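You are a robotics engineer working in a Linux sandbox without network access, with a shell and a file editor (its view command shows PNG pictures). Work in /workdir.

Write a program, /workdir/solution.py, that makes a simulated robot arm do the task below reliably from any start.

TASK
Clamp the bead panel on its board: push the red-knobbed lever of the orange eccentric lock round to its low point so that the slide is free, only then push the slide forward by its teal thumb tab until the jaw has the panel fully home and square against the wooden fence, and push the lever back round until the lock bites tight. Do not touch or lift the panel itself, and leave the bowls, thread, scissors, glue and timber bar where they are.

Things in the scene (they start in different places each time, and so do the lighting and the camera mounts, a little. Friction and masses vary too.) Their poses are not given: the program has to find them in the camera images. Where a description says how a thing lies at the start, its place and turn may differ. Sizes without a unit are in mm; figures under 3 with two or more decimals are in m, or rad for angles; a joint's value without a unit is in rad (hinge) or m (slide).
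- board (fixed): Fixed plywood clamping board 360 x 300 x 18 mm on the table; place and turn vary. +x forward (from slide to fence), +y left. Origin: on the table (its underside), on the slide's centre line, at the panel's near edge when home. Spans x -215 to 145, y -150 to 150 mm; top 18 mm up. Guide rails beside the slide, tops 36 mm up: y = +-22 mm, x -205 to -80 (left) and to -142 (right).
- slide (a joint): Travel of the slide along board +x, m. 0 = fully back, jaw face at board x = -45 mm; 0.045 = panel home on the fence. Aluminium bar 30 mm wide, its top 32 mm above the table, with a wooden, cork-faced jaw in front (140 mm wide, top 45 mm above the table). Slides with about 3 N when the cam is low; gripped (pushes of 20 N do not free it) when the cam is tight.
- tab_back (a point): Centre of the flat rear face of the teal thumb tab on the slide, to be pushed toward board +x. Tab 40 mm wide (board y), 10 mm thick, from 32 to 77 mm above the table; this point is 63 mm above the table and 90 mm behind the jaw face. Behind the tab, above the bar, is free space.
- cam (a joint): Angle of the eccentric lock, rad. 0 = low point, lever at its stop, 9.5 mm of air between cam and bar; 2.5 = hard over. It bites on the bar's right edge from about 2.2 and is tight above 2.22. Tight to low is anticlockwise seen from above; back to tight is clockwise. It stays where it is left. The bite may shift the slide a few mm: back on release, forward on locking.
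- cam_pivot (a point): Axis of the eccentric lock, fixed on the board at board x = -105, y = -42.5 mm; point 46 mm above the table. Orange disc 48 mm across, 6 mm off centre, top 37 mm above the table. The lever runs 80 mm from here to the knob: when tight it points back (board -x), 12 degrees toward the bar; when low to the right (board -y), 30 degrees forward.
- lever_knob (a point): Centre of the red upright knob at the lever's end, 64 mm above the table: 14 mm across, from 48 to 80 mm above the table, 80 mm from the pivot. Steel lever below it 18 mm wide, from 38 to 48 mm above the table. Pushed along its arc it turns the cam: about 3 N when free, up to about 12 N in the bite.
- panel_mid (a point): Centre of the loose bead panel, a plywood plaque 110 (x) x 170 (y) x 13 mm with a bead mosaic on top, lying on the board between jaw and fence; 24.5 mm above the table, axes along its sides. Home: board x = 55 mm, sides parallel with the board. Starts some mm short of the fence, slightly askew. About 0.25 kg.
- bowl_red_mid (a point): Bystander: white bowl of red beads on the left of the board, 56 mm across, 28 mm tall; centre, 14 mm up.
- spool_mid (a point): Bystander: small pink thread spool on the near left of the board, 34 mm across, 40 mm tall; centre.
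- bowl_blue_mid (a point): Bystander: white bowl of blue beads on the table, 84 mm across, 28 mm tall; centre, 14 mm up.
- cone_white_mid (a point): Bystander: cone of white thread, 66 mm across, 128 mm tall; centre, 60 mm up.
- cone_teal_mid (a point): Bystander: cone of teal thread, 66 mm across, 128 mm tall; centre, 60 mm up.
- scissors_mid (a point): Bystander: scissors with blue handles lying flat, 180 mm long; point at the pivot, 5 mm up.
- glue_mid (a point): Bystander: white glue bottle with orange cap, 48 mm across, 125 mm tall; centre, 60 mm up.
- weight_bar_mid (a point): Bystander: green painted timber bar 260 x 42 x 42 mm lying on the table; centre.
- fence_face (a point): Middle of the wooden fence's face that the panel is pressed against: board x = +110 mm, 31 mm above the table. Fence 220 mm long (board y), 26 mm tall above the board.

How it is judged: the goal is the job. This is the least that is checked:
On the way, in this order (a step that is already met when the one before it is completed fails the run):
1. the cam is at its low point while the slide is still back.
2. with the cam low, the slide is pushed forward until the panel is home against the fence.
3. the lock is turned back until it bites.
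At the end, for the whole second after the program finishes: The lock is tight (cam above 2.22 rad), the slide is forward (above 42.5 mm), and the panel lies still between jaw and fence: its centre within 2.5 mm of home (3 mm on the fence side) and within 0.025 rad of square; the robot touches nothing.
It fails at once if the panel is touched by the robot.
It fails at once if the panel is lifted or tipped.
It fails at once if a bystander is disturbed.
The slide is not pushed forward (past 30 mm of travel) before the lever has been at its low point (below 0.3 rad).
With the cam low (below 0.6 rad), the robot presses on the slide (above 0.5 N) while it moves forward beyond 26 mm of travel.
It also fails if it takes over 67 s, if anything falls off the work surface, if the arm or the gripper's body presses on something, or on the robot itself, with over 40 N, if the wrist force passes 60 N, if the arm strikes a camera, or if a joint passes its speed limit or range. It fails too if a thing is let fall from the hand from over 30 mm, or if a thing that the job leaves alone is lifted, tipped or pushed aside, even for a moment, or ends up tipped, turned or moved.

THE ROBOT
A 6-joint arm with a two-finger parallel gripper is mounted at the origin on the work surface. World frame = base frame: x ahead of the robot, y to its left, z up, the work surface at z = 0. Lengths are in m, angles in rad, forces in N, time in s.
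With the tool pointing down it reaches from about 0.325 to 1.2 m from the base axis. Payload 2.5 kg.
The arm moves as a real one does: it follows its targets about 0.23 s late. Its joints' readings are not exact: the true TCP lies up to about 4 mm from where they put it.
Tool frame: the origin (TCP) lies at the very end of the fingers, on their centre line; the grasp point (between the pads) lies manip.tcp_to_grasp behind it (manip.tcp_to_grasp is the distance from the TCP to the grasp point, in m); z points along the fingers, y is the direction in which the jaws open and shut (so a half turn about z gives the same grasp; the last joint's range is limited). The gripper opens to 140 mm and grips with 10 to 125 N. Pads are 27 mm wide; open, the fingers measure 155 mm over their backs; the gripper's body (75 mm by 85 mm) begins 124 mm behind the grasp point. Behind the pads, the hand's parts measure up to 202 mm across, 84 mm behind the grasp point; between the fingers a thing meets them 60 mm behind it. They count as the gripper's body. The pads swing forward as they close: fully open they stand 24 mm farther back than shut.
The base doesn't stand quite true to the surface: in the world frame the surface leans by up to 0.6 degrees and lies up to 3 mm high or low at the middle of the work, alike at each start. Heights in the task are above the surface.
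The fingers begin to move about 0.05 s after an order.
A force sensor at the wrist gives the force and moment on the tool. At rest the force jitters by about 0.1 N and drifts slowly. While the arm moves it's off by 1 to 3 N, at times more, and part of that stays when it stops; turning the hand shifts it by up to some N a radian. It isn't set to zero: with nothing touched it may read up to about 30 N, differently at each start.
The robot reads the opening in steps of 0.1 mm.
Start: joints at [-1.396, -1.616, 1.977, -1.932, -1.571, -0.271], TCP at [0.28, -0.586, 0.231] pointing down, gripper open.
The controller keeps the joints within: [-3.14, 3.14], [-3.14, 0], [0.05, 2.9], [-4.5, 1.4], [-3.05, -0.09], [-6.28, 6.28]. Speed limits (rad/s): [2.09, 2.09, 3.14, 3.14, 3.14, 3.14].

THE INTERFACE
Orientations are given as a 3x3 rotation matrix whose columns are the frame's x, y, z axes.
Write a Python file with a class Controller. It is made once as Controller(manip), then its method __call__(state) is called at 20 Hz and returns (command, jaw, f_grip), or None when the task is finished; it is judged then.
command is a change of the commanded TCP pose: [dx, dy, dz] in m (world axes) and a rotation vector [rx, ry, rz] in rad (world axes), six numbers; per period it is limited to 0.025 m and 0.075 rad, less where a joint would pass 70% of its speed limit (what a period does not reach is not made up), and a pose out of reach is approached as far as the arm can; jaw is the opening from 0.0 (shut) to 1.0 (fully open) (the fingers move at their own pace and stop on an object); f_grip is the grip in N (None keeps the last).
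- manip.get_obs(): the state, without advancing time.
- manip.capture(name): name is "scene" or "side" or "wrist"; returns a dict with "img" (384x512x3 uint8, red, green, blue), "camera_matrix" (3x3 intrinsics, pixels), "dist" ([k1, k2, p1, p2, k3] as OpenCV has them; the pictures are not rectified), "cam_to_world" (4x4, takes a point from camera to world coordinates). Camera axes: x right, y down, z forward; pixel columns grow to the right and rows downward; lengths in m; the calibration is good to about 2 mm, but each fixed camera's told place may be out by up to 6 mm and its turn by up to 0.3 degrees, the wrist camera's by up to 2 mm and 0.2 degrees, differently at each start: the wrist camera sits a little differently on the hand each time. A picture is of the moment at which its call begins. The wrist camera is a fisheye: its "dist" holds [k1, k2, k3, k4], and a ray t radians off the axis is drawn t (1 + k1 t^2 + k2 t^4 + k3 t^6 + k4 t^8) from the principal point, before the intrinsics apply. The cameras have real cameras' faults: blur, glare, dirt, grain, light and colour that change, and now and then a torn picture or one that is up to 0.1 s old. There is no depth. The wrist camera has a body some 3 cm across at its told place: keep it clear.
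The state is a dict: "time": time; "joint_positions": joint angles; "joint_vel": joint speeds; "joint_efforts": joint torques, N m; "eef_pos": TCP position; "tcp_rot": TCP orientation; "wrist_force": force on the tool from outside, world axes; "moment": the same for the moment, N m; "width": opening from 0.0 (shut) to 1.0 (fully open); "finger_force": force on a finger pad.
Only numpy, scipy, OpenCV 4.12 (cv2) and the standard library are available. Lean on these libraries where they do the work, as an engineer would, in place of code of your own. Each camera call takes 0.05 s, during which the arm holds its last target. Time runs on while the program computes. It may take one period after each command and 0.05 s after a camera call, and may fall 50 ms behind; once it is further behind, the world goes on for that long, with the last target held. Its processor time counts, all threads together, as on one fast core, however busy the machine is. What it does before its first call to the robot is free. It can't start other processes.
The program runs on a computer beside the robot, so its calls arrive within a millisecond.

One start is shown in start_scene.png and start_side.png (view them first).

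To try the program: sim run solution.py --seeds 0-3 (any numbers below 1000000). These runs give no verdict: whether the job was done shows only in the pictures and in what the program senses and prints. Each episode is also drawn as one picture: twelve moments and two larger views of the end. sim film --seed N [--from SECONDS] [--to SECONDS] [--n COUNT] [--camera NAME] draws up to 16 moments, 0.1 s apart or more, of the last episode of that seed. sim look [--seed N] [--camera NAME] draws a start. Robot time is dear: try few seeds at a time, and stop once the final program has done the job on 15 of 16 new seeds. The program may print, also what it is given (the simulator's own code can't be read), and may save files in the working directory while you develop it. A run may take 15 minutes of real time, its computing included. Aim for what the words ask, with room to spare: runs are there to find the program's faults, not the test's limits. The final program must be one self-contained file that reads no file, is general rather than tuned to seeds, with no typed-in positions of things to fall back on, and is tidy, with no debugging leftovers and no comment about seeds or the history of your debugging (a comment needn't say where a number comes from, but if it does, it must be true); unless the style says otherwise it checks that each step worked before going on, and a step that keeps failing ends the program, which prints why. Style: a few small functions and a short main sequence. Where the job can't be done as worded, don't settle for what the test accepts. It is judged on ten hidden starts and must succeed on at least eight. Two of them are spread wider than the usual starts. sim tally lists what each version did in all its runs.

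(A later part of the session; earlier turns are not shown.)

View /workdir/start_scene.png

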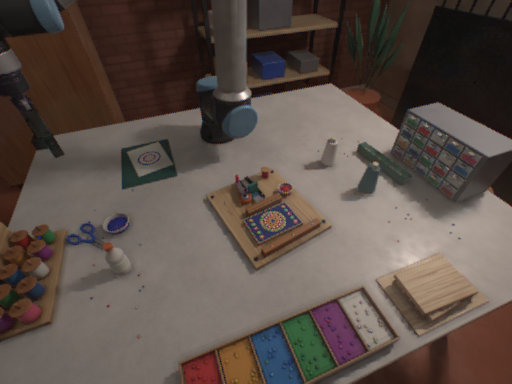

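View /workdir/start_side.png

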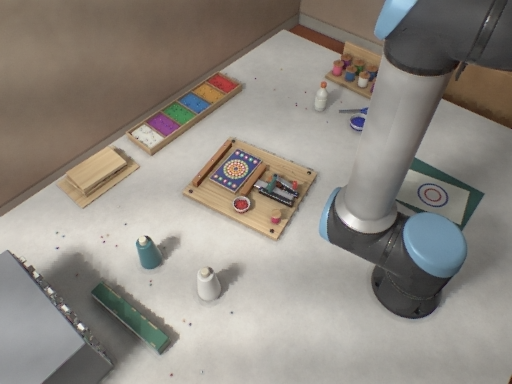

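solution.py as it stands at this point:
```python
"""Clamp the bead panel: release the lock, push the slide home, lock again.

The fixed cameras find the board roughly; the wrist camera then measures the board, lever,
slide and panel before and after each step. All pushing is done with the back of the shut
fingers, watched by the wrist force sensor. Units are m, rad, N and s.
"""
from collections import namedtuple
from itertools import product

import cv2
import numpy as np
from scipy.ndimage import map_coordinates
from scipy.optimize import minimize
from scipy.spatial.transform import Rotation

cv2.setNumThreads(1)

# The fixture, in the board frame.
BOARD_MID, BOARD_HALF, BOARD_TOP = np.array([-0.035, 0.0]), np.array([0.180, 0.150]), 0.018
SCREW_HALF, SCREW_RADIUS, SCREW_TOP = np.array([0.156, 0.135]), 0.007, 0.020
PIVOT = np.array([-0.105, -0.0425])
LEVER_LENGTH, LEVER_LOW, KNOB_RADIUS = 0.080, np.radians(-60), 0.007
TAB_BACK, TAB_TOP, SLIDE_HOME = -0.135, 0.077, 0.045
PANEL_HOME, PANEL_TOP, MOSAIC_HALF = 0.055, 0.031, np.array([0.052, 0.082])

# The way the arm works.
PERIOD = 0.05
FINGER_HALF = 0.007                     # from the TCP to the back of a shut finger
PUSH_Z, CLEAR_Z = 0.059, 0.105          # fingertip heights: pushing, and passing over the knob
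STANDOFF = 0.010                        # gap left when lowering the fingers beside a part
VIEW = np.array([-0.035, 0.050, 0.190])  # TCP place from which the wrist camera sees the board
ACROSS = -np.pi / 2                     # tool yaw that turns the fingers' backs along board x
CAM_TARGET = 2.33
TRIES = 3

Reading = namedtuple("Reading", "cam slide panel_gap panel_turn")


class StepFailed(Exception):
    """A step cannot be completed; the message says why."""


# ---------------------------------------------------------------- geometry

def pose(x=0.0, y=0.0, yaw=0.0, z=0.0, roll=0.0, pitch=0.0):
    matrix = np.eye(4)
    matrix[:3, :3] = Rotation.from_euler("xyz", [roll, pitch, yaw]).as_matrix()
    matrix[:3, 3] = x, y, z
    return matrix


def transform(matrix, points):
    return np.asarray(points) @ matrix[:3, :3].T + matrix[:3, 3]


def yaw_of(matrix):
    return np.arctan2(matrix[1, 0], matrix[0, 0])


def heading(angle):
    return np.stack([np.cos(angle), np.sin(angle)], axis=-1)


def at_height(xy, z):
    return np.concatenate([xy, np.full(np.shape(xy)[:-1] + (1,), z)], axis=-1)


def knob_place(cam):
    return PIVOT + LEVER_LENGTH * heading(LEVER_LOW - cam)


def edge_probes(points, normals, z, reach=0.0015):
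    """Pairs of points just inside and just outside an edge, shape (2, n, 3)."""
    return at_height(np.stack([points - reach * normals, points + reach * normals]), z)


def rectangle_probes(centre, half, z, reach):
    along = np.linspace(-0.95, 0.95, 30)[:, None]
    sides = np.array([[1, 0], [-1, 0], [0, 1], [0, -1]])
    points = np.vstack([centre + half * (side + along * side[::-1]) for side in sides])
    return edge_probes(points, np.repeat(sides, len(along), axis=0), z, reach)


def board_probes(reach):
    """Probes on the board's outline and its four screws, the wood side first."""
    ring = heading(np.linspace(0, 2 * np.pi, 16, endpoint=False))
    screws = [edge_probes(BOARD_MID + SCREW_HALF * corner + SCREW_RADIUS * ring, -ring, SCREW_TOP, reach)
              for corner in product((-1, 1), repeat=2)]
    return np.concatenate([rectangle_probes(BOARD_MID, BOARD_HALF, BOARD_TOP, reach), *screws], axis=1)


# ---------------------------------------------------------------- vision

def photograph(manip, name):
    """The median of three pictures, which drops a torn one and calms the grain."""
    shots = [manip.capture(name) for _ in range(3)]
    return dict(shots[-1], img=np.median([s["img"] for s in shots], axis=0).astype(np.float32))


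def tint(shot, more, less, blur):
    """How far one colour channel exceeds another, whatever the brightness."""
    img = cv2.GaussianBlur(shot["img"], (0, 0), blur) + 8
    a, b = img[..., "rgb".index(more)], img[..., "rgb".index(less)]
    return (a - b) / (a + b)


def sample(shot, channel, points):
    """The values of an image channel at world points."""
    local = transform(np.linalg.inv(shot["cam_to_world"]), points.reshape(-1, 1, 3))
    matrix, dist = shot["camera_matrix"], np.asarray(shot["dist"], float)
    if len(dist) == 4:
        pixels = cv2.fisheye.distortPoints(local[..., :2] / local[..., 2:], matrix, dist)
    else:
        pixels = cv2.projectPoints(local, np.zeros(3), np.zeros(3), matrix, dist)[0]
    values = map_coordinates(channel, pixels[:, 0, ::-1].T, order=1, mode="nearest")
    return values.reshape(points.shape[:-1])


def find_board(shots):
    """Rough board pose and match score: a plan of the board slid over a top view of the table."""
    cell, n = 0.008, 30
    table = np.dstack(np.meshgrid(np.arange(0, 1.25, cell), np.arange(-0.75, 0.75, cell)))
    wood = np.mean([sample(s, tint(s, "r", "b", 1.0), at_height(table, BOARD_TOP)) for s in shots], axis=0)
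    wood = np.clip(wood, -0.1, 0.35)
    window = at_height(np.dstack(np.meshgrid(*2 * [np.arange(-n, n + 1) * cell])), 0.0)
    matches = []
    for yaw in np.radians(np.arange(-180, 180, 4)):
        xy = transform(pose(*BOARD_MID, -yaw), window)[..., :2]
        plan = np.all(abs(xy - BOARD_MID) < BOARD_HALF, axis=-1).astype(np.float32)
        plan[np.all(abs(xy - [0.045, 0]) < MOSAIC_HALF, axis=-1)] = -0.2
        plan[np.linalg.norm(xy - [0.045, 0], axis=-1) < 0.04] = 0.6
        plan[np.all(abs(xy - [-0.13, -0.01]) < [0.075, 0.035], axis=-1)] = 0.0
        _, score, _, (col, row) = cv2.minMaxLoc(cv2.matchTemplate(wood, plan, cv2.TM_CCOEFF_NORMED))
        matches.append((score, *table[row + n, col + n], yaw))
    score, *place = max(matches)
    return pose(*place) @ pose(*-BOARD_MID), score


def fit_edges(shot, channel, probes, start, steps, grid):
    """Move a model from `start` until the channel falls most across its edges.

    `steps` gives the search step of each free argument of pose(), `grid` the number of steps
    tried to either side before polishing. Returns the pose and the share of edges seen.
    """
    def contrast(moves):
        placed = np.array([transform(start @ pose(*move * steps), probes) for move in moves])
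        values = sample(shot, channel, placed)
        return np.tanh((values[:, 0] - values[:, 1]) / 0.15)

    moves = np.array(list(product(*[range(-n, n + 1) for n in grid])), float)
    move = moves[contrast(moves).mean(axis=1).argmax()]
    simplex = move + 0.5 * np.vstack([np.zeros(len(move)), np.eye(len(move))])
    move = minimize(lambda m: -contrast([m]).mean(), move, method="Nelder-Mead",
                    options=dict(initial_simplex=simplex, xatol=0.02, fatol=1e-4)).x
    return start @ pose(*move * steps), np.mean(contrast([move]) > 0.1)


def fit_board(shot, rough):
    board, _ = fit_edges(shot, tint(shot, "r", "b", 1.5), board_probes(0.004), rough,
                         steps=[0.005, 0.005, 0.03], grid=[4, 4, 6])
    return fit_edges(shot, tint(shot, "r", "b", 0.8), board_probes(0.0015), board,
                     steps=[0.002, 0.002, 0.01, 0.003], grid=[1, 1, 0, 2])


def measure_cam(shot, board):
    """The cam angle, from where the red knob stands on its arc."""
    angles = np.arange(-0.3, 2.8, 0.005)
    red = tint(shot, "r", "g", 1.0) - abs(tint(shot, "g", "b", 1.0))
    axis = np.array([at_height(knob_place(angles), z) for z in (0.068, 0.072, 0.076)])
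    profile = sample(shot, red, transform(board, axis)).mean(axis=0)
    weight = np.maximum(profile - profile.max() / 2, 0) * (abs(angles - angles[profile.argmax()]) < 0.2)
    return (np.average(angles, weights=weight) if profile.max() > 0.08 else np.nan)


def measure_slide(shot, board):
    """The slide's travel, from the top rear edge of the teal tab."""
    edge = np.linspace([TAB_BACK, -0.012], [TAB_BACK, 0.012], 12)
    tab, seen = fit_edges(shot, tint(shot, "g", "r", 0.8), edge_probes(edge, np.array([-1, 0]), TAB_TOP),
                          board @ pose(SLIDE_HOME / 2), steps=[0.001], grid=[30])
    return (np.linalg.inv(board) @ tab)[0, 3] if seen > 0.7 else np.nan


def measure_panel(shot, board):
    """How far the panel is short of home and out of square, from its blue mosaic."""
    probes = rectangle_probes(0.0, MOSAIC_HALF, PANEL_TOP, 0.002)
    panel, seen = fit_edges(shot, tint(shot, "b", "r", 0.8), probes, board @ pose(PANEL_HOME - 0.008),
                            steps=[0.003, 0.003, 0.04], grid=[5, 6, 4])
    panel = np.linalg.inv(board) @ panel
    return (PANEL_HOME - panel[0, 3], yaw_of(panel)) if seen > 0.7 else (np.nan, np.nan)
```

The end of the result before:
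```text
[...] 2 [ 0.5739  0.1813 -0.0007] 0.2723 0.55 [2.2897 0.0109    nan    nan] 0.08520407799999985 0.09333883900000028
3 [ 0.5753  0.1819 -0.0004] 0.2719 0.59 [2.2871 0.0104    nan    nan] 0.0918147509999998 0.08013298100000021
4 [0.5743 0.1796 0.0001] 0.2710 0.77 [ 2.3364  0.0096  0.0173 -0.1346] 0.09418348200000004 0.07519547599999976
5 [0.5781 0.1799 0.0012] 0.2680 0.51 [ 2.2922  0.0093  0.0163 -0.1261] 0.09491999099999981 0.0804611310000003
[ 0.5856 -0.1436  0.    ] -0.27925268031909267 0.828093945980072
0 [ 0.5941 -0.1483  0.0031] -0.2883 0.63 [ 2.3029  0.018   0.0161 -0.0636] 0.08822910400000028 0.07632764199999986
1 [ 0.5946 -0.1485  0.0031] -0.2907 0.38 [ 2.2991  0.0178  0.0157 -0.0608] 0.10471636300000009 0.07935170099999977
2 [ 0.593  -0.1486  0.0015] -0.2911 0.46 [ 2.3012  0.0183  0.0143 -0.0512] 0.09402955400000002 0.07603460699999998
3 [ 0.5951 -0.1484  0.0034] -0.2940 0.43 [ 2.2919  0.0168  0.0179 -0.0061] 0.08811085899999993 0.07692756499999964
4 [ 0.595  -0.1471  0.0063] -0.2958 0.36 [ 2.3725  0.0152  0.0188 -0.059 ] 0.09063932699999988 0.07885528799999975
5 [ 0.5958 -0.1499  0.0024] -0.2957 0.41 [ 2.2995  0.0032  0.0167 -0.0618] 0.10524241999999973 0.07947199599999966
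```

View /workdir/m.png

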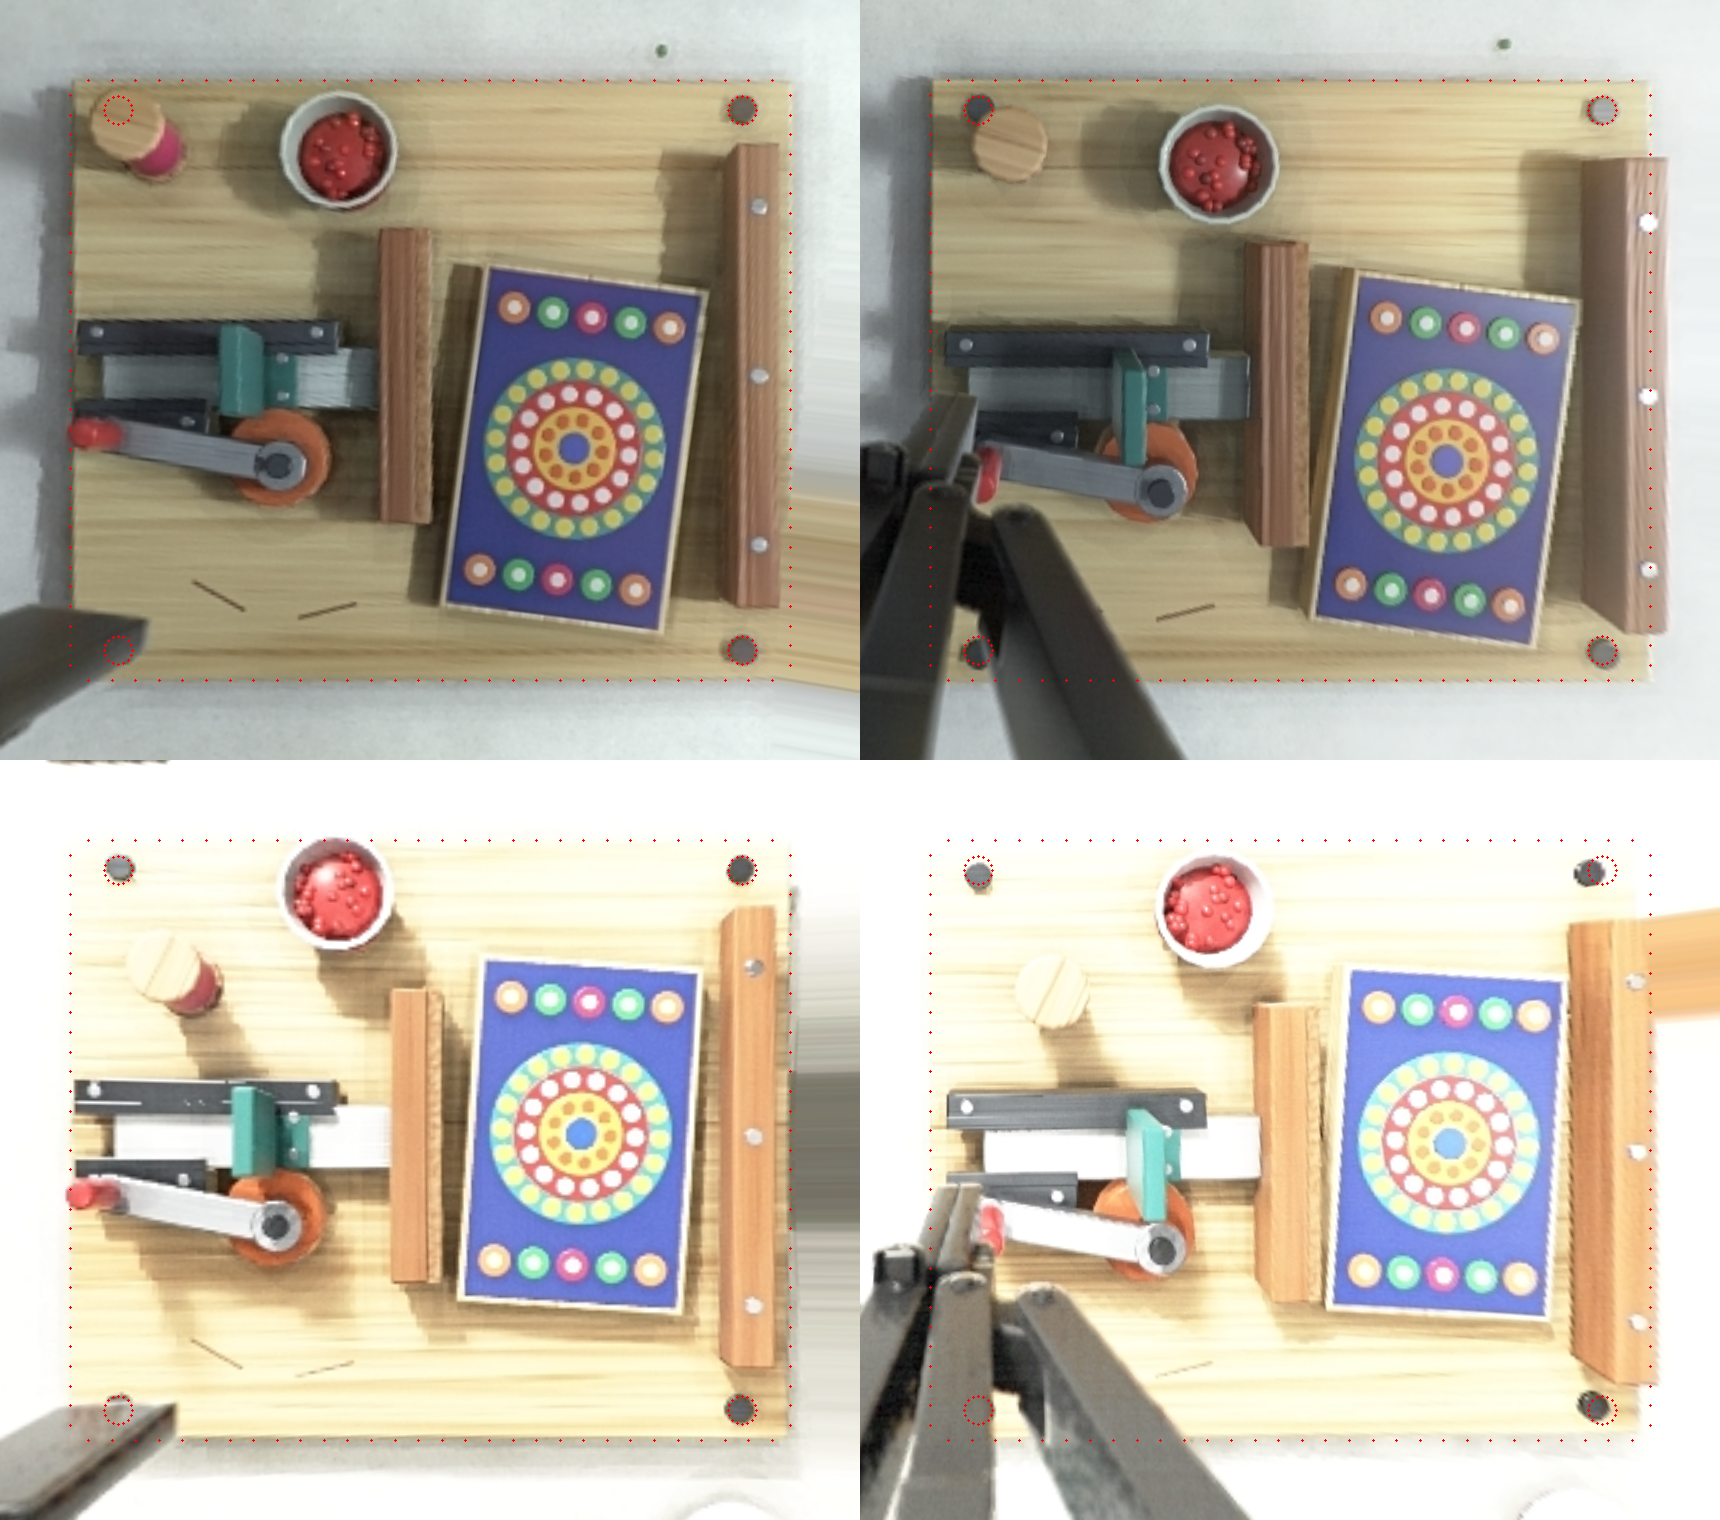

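```bash
cd /workdir; cat >> solution.py <<'E'


# ---------------------------------------------------------------- motion
# A move is a generator that yields one command per period. A place is (x, y, z, yaw) of the
# downward-pointing tool in the world frame.

class Arm:
    def __init__(self, manip):
        self.manip = manip
        self.state = manip.get_obs()
        self.target = self.place()

    def place(self):
        return np.append(self.state["eef_pos"], yaw_of(self.state["tcp_rot"]))

    def force(self):
        return np.array(self.state["wrist_force"])

    def command(self, target):
        dx, dy, dz, turn = target - self.target
        self.target = target
        return np.array([dx, dy, dz, 0.0, 0.0, turn])

    def wait(self, seconds):
        for _ in range(round(seconds / PERIOD)):
            yield self.command(self.target)

    def go(self, goal, speed=0.35, guard=20.0):
        """Move straight through free space; rise and give up on meeting anything."""
        start, rest = self.target, self.force()
        duration = max(np.linalg.norm(goal[:3] - start[:3]) / speed, abs(goal[3] - start[3]) / 1.3, 0.3)
        t = np.linspace(0, 1, int(1.5 * duration / PERIOD) + 2)[1:]
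        for share in np.append(t * t * (3 - 2 * t), np.ones(4)):
            if np.linalg.norm(self.force() - rest) > guard:
                for _ in range(10):
                    yield self.command(self.target + [0, 0, 0.005, 0])
                raise StepFailed("the hand met an obstacle")
            yield self.command(start + share * (goal - start))

    def push(self, path, start, end, speed, limit, rest):
        """Follow path(s) from start to end, or until the force against it, less `rest`, passes limit.

        Returns the s that was reached. `speed` is in units of s per second.
        """
        count = max(int(np.ceil(abs(end - start) / speed / PERIOD)), 1)
        course = np.append(np.linspace(start, end, count + 1), np.full(LAG_PERIODS, end))
        for i, s in enumerate(course):
            LOG.append((self.state['time'], s, *self.state['eef_pos'], *self.target[:3], *(self.force() - rest)))
            if np.linalg.norm(self.force() - rest) > limit:
                reached = course[max(i - LAG_PERIODS, 0)]
                yield self.command(path(reached))
                return reached
            yield self.command(path(s))
        return end


def on_board(board, xy, z, yaw):
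    return np.append(transform(board, [*xy, z]), yaw_of(board) + yaw)


def approach(arm, place):
    """Lower the fingers to a place from above; returns the force reading at rest there."""
    yield from arm.go(place + [0, 0, CLEAR_Z - PUSH_Z, 0])
    yield from arm.go(place, speed=0.08, guard=10.0)
    yield from arm.wait(0.2)
    return arm.force()


def withdraw(arm, place):
    """Back off to a place clear of the part just pushed, then rise."""
    yield from arm.go(place, speed=0.05, guard=45.0)
    yield from arm.go(place + [0, 0, CLEAR_Z - PUSH_Z, 0], speed=0.15)


# ---------------------------------------------------------------- the job

def inspect(arm, board):
    """Look at the board from above; returns its refined pose and a Reading."""
    for attempt in range(TRIES):
        yield from arm.go(on_board(board, VIEW[:2] + 0.015 * attempt, VIEW[2], ACROSS))
        yield from arm.wait(0.35)
        shot = photograph(arm.manip, "wrist")
        fitted, seen = fit_board(shot, board)
        reading = Reading(measure_cam(shot, fitted), measure_slide(shot, fitted), *measure_panel(shot, fitted))
        SHOTS.append((shot, board)); print('%.1f' % arm.state['time'], fitted[:3, 3].round(4), '%.4f %.2f' % (yaw_of(fitted), seen), np.round(reading, 4))
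        if seen > 0.3 and np.all(np.isfinite(reading)):
            return fitted, reading
    raise StepFailed("the wrist camera cannot make out the board, knob, tab and panel")


def lever_path(board, sense):
    """Tool places that hold the knob at a cam angle, pushing it toward tight (+1) or low (-1)."""
    def path(cam):
        lever = LEVER_LOW - cam
        behind = sense * (KNOB_RADIUS + FINGER_HALF) * heading(lever + np.pi / 2)
        return on_board(board, knob_place(cam) + behind, PUSH_Z, lever)
    return path


def release_lock(arm, board, reading):
    path, gap = lever_path(board, -1), STANDOFF / LEVER_LENGTH
    rest = yield from approach(arm, path(reading.cam + gap))
    cam = yield from arm.push(path, reading.cam + gap, min(reading.cam, 2.05), 0.25, 30.0, rest)
    cam = yield from arm.push(path, cam, min(cam, 0.12), 0.7, 20.0, rest)
    cam = yield from arm.push(path, cam, -0.1, 0.1, 6.0, arm.force())
    yield from withdraw(arm, path(cam + gap))


def push_slide(arm, board, reading):
    def path(travel):
        return on_board(board, [TAB_BACK - FINGER_HALF + travel, 0.0], PUSH_Z, ACROSS)

    rest = yield from approach(arm, path(reading.slide - STANDOFF))
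    travel = yield from arm.push(path, reading.slide - STANDOFF, SLIDE_HOME - 0.008, 0.02, 15.0, rest)
    travel = yield from arm.push(path, travel, SLIDE_HOME + 0.012, 0.006, 16.0, rest)
    yield from arm.wait(0.3)
    yield from withdraw(arm, path(travel - STANDOFF))


def tighten_lock(arm, board, reading):
    path, gap = lever_path(board, 1), STANDOFF / LEVER_LENGTH
    rest = yield from approach(arm, path(reading.cam - gap))
    cam = yield from arm.push(path, reading.cam - gap, reading.cam + 0.05, 0.25, 25.0, rest)
    cam = yield from arm.push(path, cam, max(cam, 2.1), 0.7, 20.0, rest)
    cam = yield from arm.push(path, cam, CAM_TARGET, 0.12, 25.0, rest)
    yield from withdraw(arm, path(cam - gap))


def is_low(reading):
    return reading.cam < 0.12


def is_home(reading):
    return reading.slide > 0.042 and abs(reading.panel_gap) < 0.0025 and abs(reading.panel_turn) < 0.02


def is_tight(reading):
    return reading.cam > 2.26


def clamp_panel(arm):
    shots = [photograph(arm.manip, name) for name in ("scene", "side")]
    board, score = find_board(shots); print('coarse', board[:3, 3], yaw_of(board), score); COARSE.append(shots)
    if score < 0.45:
        raise StepFailed("the fixed cameras cannot find the board")
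    board, _ = yield from inspect(arm, board)
    board, reading = yield from inspect(arm, board)
    for step, done in ((release_lock, is_low), (push_slide, is_home), (tighten_lock, is_tight)):
        for _ in range(TRIES):
            yield from step(arm, board, reading)
            board, reading = yield from inspect(arm, board)
            if done(reading):
                break
        else:
            raise StepFailed(f"{step.__name__} keeps failing: {reading}")
    if not is_home(reading):
        raise StepFailed(f"the panel is not home after locking: {reading}")
    print("The panel is clamped.")


class Controller:
    def __init__(self, manip):
        self.arm = Arm(manip)
        self.job = clamp_panel(self.arm)

    def __call__(self, state):
        self.arm.state = state
        try:
            return next(self.job), 0.0, GRIP
        except StepFailed as reason:
            print("Stopped:", reason)
        except StopIteration:
            pass
        return None
E
sed -i 's/^PERIOD = 0.05/PERIOD, LAG_PERIODS = 0.05, 5\nGRIP = 80.0/' solution.py
cat > tail.py <<'E'

import pickle
LOG,SHOTS,COARSE=[],[],[]
_C=Controller
class Controller(_C):
    def __call__(s,st):
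        r=_C.__call__(s,st)
        if r is None:
            o=SHOTS[0][1][:3,3]
            pickle.dump(dict(log=np.array(LOG),shots=SHOTS,coarse=COARSE),open(f'd/r_{o[0]:.3f}_{o[1]:.3f}.pkl','wb'))
        return r
E
cat solution.py tail.py > dev.py; sim run dev.py --seeds 0-1
```

```text
seed 0: ran (41.42 s, 0.67 s of it while the program computed)
  peaks (forces smoothed over 0.04 s; joint_speed as a share of its limit): {'wrist_N': 26.32, 'joint_speed': 0.5}
  printed:
    coarse [ 0.58564416 -0.14364731  0.        ] -0.27925268031909267 0.8281382322311401
    3.4 [ 0.5946 -0.1493  0.0031] -0.2902 0.64 [ 2.2995  0.0181  0.0153 -0.0629]
    4.7 [ 0.5945 -0.1493  0.0026] -0.2881 0.69 [ 2.3024  0.0182  0.0151 -0.0636]
    18.1 [ 0.5945 -0.1494  0.0025] -0.2910 0.68 [-0.017   0.0163  0.0151 -0.0621]
    26.9 [ 0.5945 -0.1491  0.0027] -0.2888 0.67 [-0.0149  0.0463 -0.001  -0.0007]
    39.8 [ 0.5946 -0.1495  0.0024] -0.2900 0.67 [ 2.3106e+00  4.6000e-02 -8.0000e-04 -3.0000e-03]
    The panel is clamped.
seed 1: ran (42.65 s, 0.7 s of it while the program computed)
  peaks (forces smoothed over 0.04 s; joint_speed as a share of its limit): {'wrist_N': 28.56, 'joint_speed': 0.5}
  printed:
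    coarse [0.57065938 0.16687106 0.        ] 0.13962634015954636 0.7585559487342834
    4.5 [0.5776 0.1795 0.0016] 0.2700 0.85 [ 2.2852  0.0105  0.0166 -0.1323]
    5.8 [0.5777 0.1796 0.0014] 0.2694 0.85 [ 2.2869  0.0106  0.0166 -0.1321]
    19.0 [0.5775 0.1797 0.0016] 0.2691 0.84 [-0.0158  0.0093  0.0165 -0.1346]
    28.1 [0.5776 0.1796 0.0015] 0.2689 0.87 [-0.0157  0.0461 -0.0015  0.0158]
    41.1 [0.5776 0.1796 0.0014] 0.2694 0.86 [ 2.3118e+00  4.6100e-02 -1.2000e-03  1.1400e-02]
    The panel is clamped.
seed 0 drawn, picture: /workdir/pics/film_5_0.png
seed 1 drawn, picture: /workdir/pics/film_5_1.png
2 run
```

```bash
cd /workdir; cat > pl.py <<'E'
import pickle,glob,numpy as np,cv2,sys,os
fs=sorted(glob.glob('d/r_*'),key=os.path.getmtime)[-int(sys.argv[1]):]
rows=[]
for f in fs:
    L=pickle.load(open(f,'rb'))['log']; im=np.full((260,1700,3),255,np.uint8)
    for v in range(0,35,5): cv2.line(im,(0,250-v*7),(1700,250-v*7),(220,220,220)); cv2.putText(im,str(v),(0,250-v*7),0,.4,(0,0,0))
    for i,r in enumerate(L):
        x=20+i*4
        cv2.circle(im,(x,int(250-7*np.linalg.norm(r[8:10]))),2,(0,0,255),-1); cv2.circle(im,(x,int(250-7*abs(r[10]))),1,(255,0,0),-1)
        if i%12==0: cv2.putText(im,'%.3f'%r[1],(x,12),0,.35,(0,0,0))
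    rows.append(im)
cv2.imwrite('m.png',np.vstack(rows))
E
python3 pl.py 2; python3 -c "
import pickle,glob,numpy as np
np.set_printoptions(precision=4,suppress=True,linewidth=150)
L=pickle.load(open(sorted(glob.glob('d/r_*'))[0],'rb'))['log']
for i,r in enumerate(L):
  if np.linalg.norm(r[8:10])>5.5: print(i,r[:2],round(1000*np.linalg.norm(r[2:5]-r[5:8]),2),r[8:].round(1))
"
```

View /workdir/m.png

View /workdir/pics/film_5_1.png

```text
48 [12.1417  1.602 ] 12.52 [ 1.2  5.5 -0.9]
57 [12.5917  1.2918] 12.65 [-0.1  5.5  0.6]
67 [13.0917  0.9471] 12.75 [-2.3  5.4  0.7]
68 [13.1417  0.9127] 12.77 [-2.3  5.3  1.5]
129 [16.1917 -0.04  ] 2.44 [-4.5 -5.2  2.2]
205 [25.1917  0.0463] 1.57 [-6.7 -2.5  6.8]
206 [25.2417  0.0466] 1.73 [-10.6  -3.3  10.8]
207 [25.2917  0.0469] 1.88 [-13.9  -4.1  14.4]
270 [33.7583  1.4803] 12.61 [ 1.6 -5.5 -3.2]
272 [33.8583  1.5491] 12.63 [ 1.5 -5.5 -1.6]
273 [33.9083  1.5836] 12.65 [ 0.  -6.6 -1.4]
274 [33.9583  1.618 ] 12.64 [ 0.6 -7.  -1.6]
275 [34.0083  1.6524] 12.66 [ 0.2 -7.  -1.4]
276 [34.0583  1.6869] 12.66 [-0.1 -6.8 -0.6]
277 [34.1083  1.7213] 12.67 [-1.  -6.6 -1.2]
278 [34.1583  1.7557] 12.67 [-1.  -6.6 -0.8]
279 [34.2083  1.7901] 12.68 [-1.1 -7.3 -0.6]
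280 [34.2583  1.8246] 12.67 [-1.6 -6.8  0.7]
281 [34.3083  1.859 ] 12.65 [-1.9 -6.9  0. ]
282 [34.3583  1.8934] 12.64 [-1.4 -7.4  0.6]
283 [34.4083  1.9279] 12.63 [-2.2 -6.4 -0.6]
284 [34.4583  1.9623] 12.63 [-1.8 -6.1 -0.1]
285 [34.5083  1.9967] 12.6 [-1.4 -5.8  0.4]
286 [34.5583  2.0311] 12.6 [-1.6 -6.2  0.9]
287 [34.6083  2.0656] 12.6 [-2.8 -6.2  0.9]
288 [34.6583  2.1   ] 12.58 [-2.7 -6.1  0.6]
289 [34.7083  2.1   ] 12.56 [-3.3 -7.1  0.4]
290 [34.7583  2.1   ] 9.76 [-3.8 -7.4  0.6]
291 [34.8083  2.1   ] 7.05 [-4.  -5.6  0.7]
292 [34.8583  2.1   ] 4.84 [-3.3 -6.2  0.5]
293 [34.9083  2.1   ] 3.27 [-2.6 -5.5  0.8]
294 [34.9583  2.1   ] 2.2 [-2.5 -5.2  0.6]
295 [35.0083  2.1059] 1.48 [-2.6 -5.2  0.2]
305 [35.5083  2.1649] 2.33 [-2.1 -5.2  0.5]
307 [35.6083  2.1767] 2.34 [-2.6 -5.2  0.6]
308 [35.6583  2.1826] 2.34 [-2.6 -5.   0.6]
309 [35.7083  2.1885] 2.35 [-2.6 -5.2  1. ]
310 [35.7583  2.1944] 2.36 [-2.9 -4.9  0.8]
311 [35.8083  2.2003] 2.34 [-2.9 -4.7  1.1]
312 [35.8583  2.2062] 2.35 [-3.2 -4.5  0.9]
313 [35.9083  2.2121] 2.36 [-3.5 -4.8  1.4]
314 [35.9583  2.2179] 2.33 [-3.6 -5.   1.8]
315 [36.0083  2.2238] 2.35 [-4.  -5.   1.1]
316 [36.0583  2.2297] 2.35 [-3.6 -5.   1.2]
317 [36.1083  2.2356] 2.34 [-4.1 -5.2  1.2]
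318 [36.1583  2.2415] 2.35 [-4.1 -4.7  1.1]
319 [36.2083  2.2474] 2.36 [-4.1 -5.4  1. ]
320 [36.2583  2.2533] 2.37 [-4.3 -5.6  1.7]
321 [36.3083  2.2592] 2.4 [-4.  -6.2  1.2]
322 [36.3583  2.2651] 2.44 [-4.2 -6.8  1.6]
323 [36.4083  2.271 ] 2.44 [-4.  -7.3  1.5]
324 [36.4583  2.2769] 2.47 [-4.4 -7.5  1.8]
325 [36.5083  2.2828] 2.49 [-4.6 -7.7  1.4]
326 [36.5583  2.2887] 2.53 [-4.6 -7.7  1.2]
327 [36.6083  2.2946] 2.54 [-5.1 -8.3  1.6]
328 [36.6583  2.3005] 2.57 [-5.  -8.7  1.8]
329 [36.7083  2.3064] 2.59 [-4.7 -9.1  1.9]
330 [36.7583  2.3123] 2.62 [-5.1 -9.3  1.8]
331 [36.8083  2.3182] 2.63 [-5.6 -9.8  1.2]
332 [36.8583  2.3241] 2.66 [ -5.5 -10.1   1.6]
333 [36.9083  2.33  ] 2.69 [ -5.7 -10.6   2. ]
334 [36.9583  2.33  ] 2.7 [ -5.8 -10.5   2.4]
335 [37.0083  2.33  ] 2.25 [ -5.8 -11.2   2.4]
336 [37.0583  2.33  ] 1.81 [ -6.2 -11.4   2. ]
337 [37.1083  2.33  ] 1.47 [ -5.9 -11.2   1.9]
338 [37.1583  2.33  ] 1.23 [ -6.  -11.4   2. ]
```

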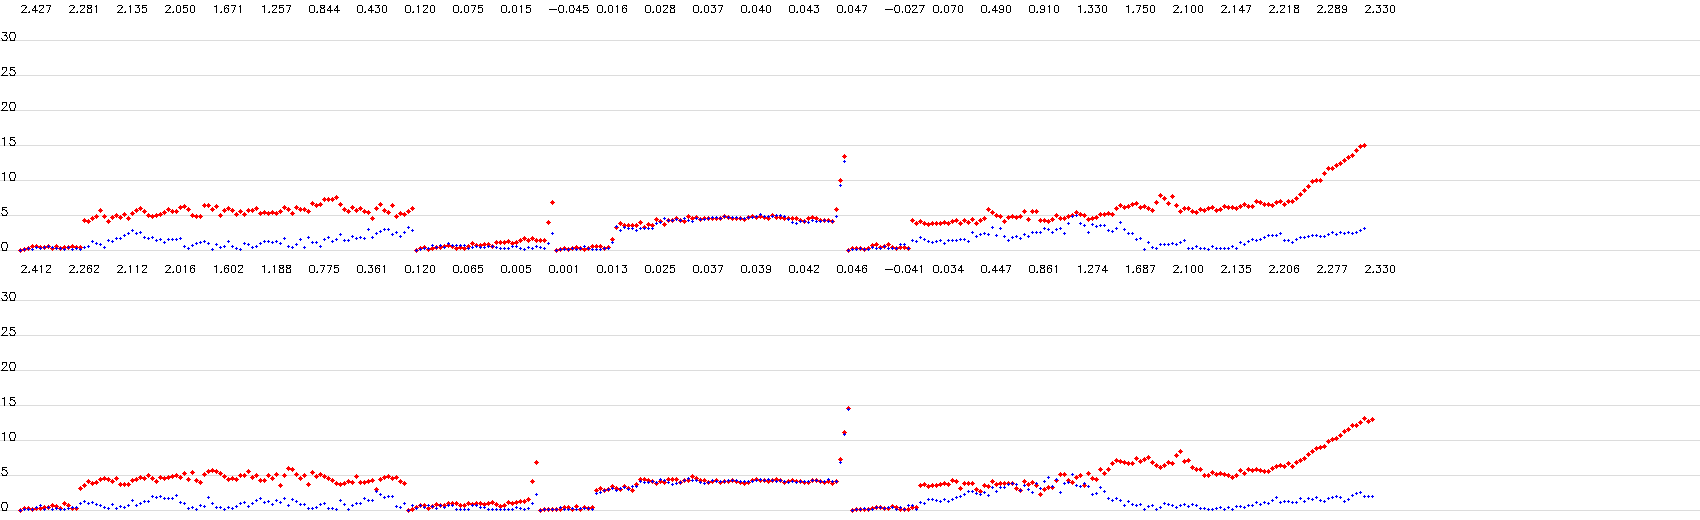

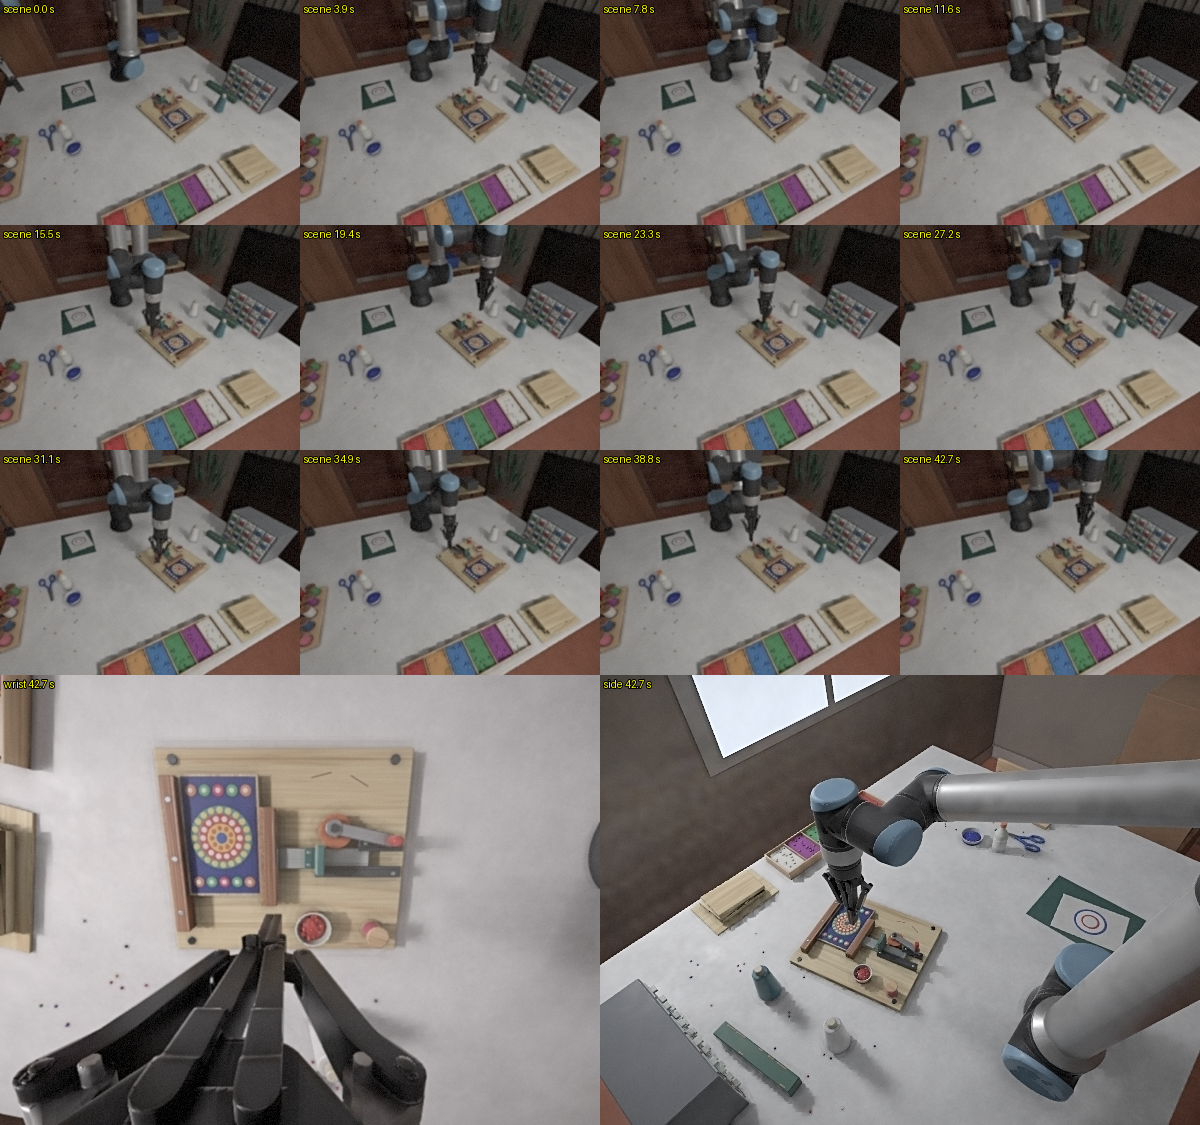

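```bash
cd /workdir; cat > t2.py <<'E'
from solution import *
import glob,pickle,time,sys
np.set_printoptions(precision=4,suppress=True)
rows=[]
for k,f in enumerate(sorted(glob.glob('d/r_*'))):
  D=pickle.load(open(f,'rb')); row=[]
  for i in (3,4):
      c,b0=D['shots'][i]; b,s=fit_board(c,b0)
      X,Y=np.meshgrid(np.arange(-.25,.18,.0005),np.arange(.19,-.19,-.0005))
      P=transform(b,np.dstack([X,Y,X*0+(.031 if i==3 else .018)]))
      im=np.dstack([sample(c,c['img'][...,j],P) for j in range(3)]); im=cv2.normalize(im,None,0,255,cv2.NORM_MINMAX).astype(np.uint8)
      for p in (board_probes(0)[0] if i==4 else rectangle_probes(np.array([.055,0]),np.array([.055,.12]),0,0)[0]): cv2.circle(im,(int(round((p[0]+.25)*2000)),int(round((.19-p[1])*2000))),1,(255,0,0),-1)
      row.append(im)
  rows.append(np.hstack(row))
cv2.imwrite('m.png',np.vstack(rows)[...,::-1])
E
python3 t2.py
```

View /workdir/m.png

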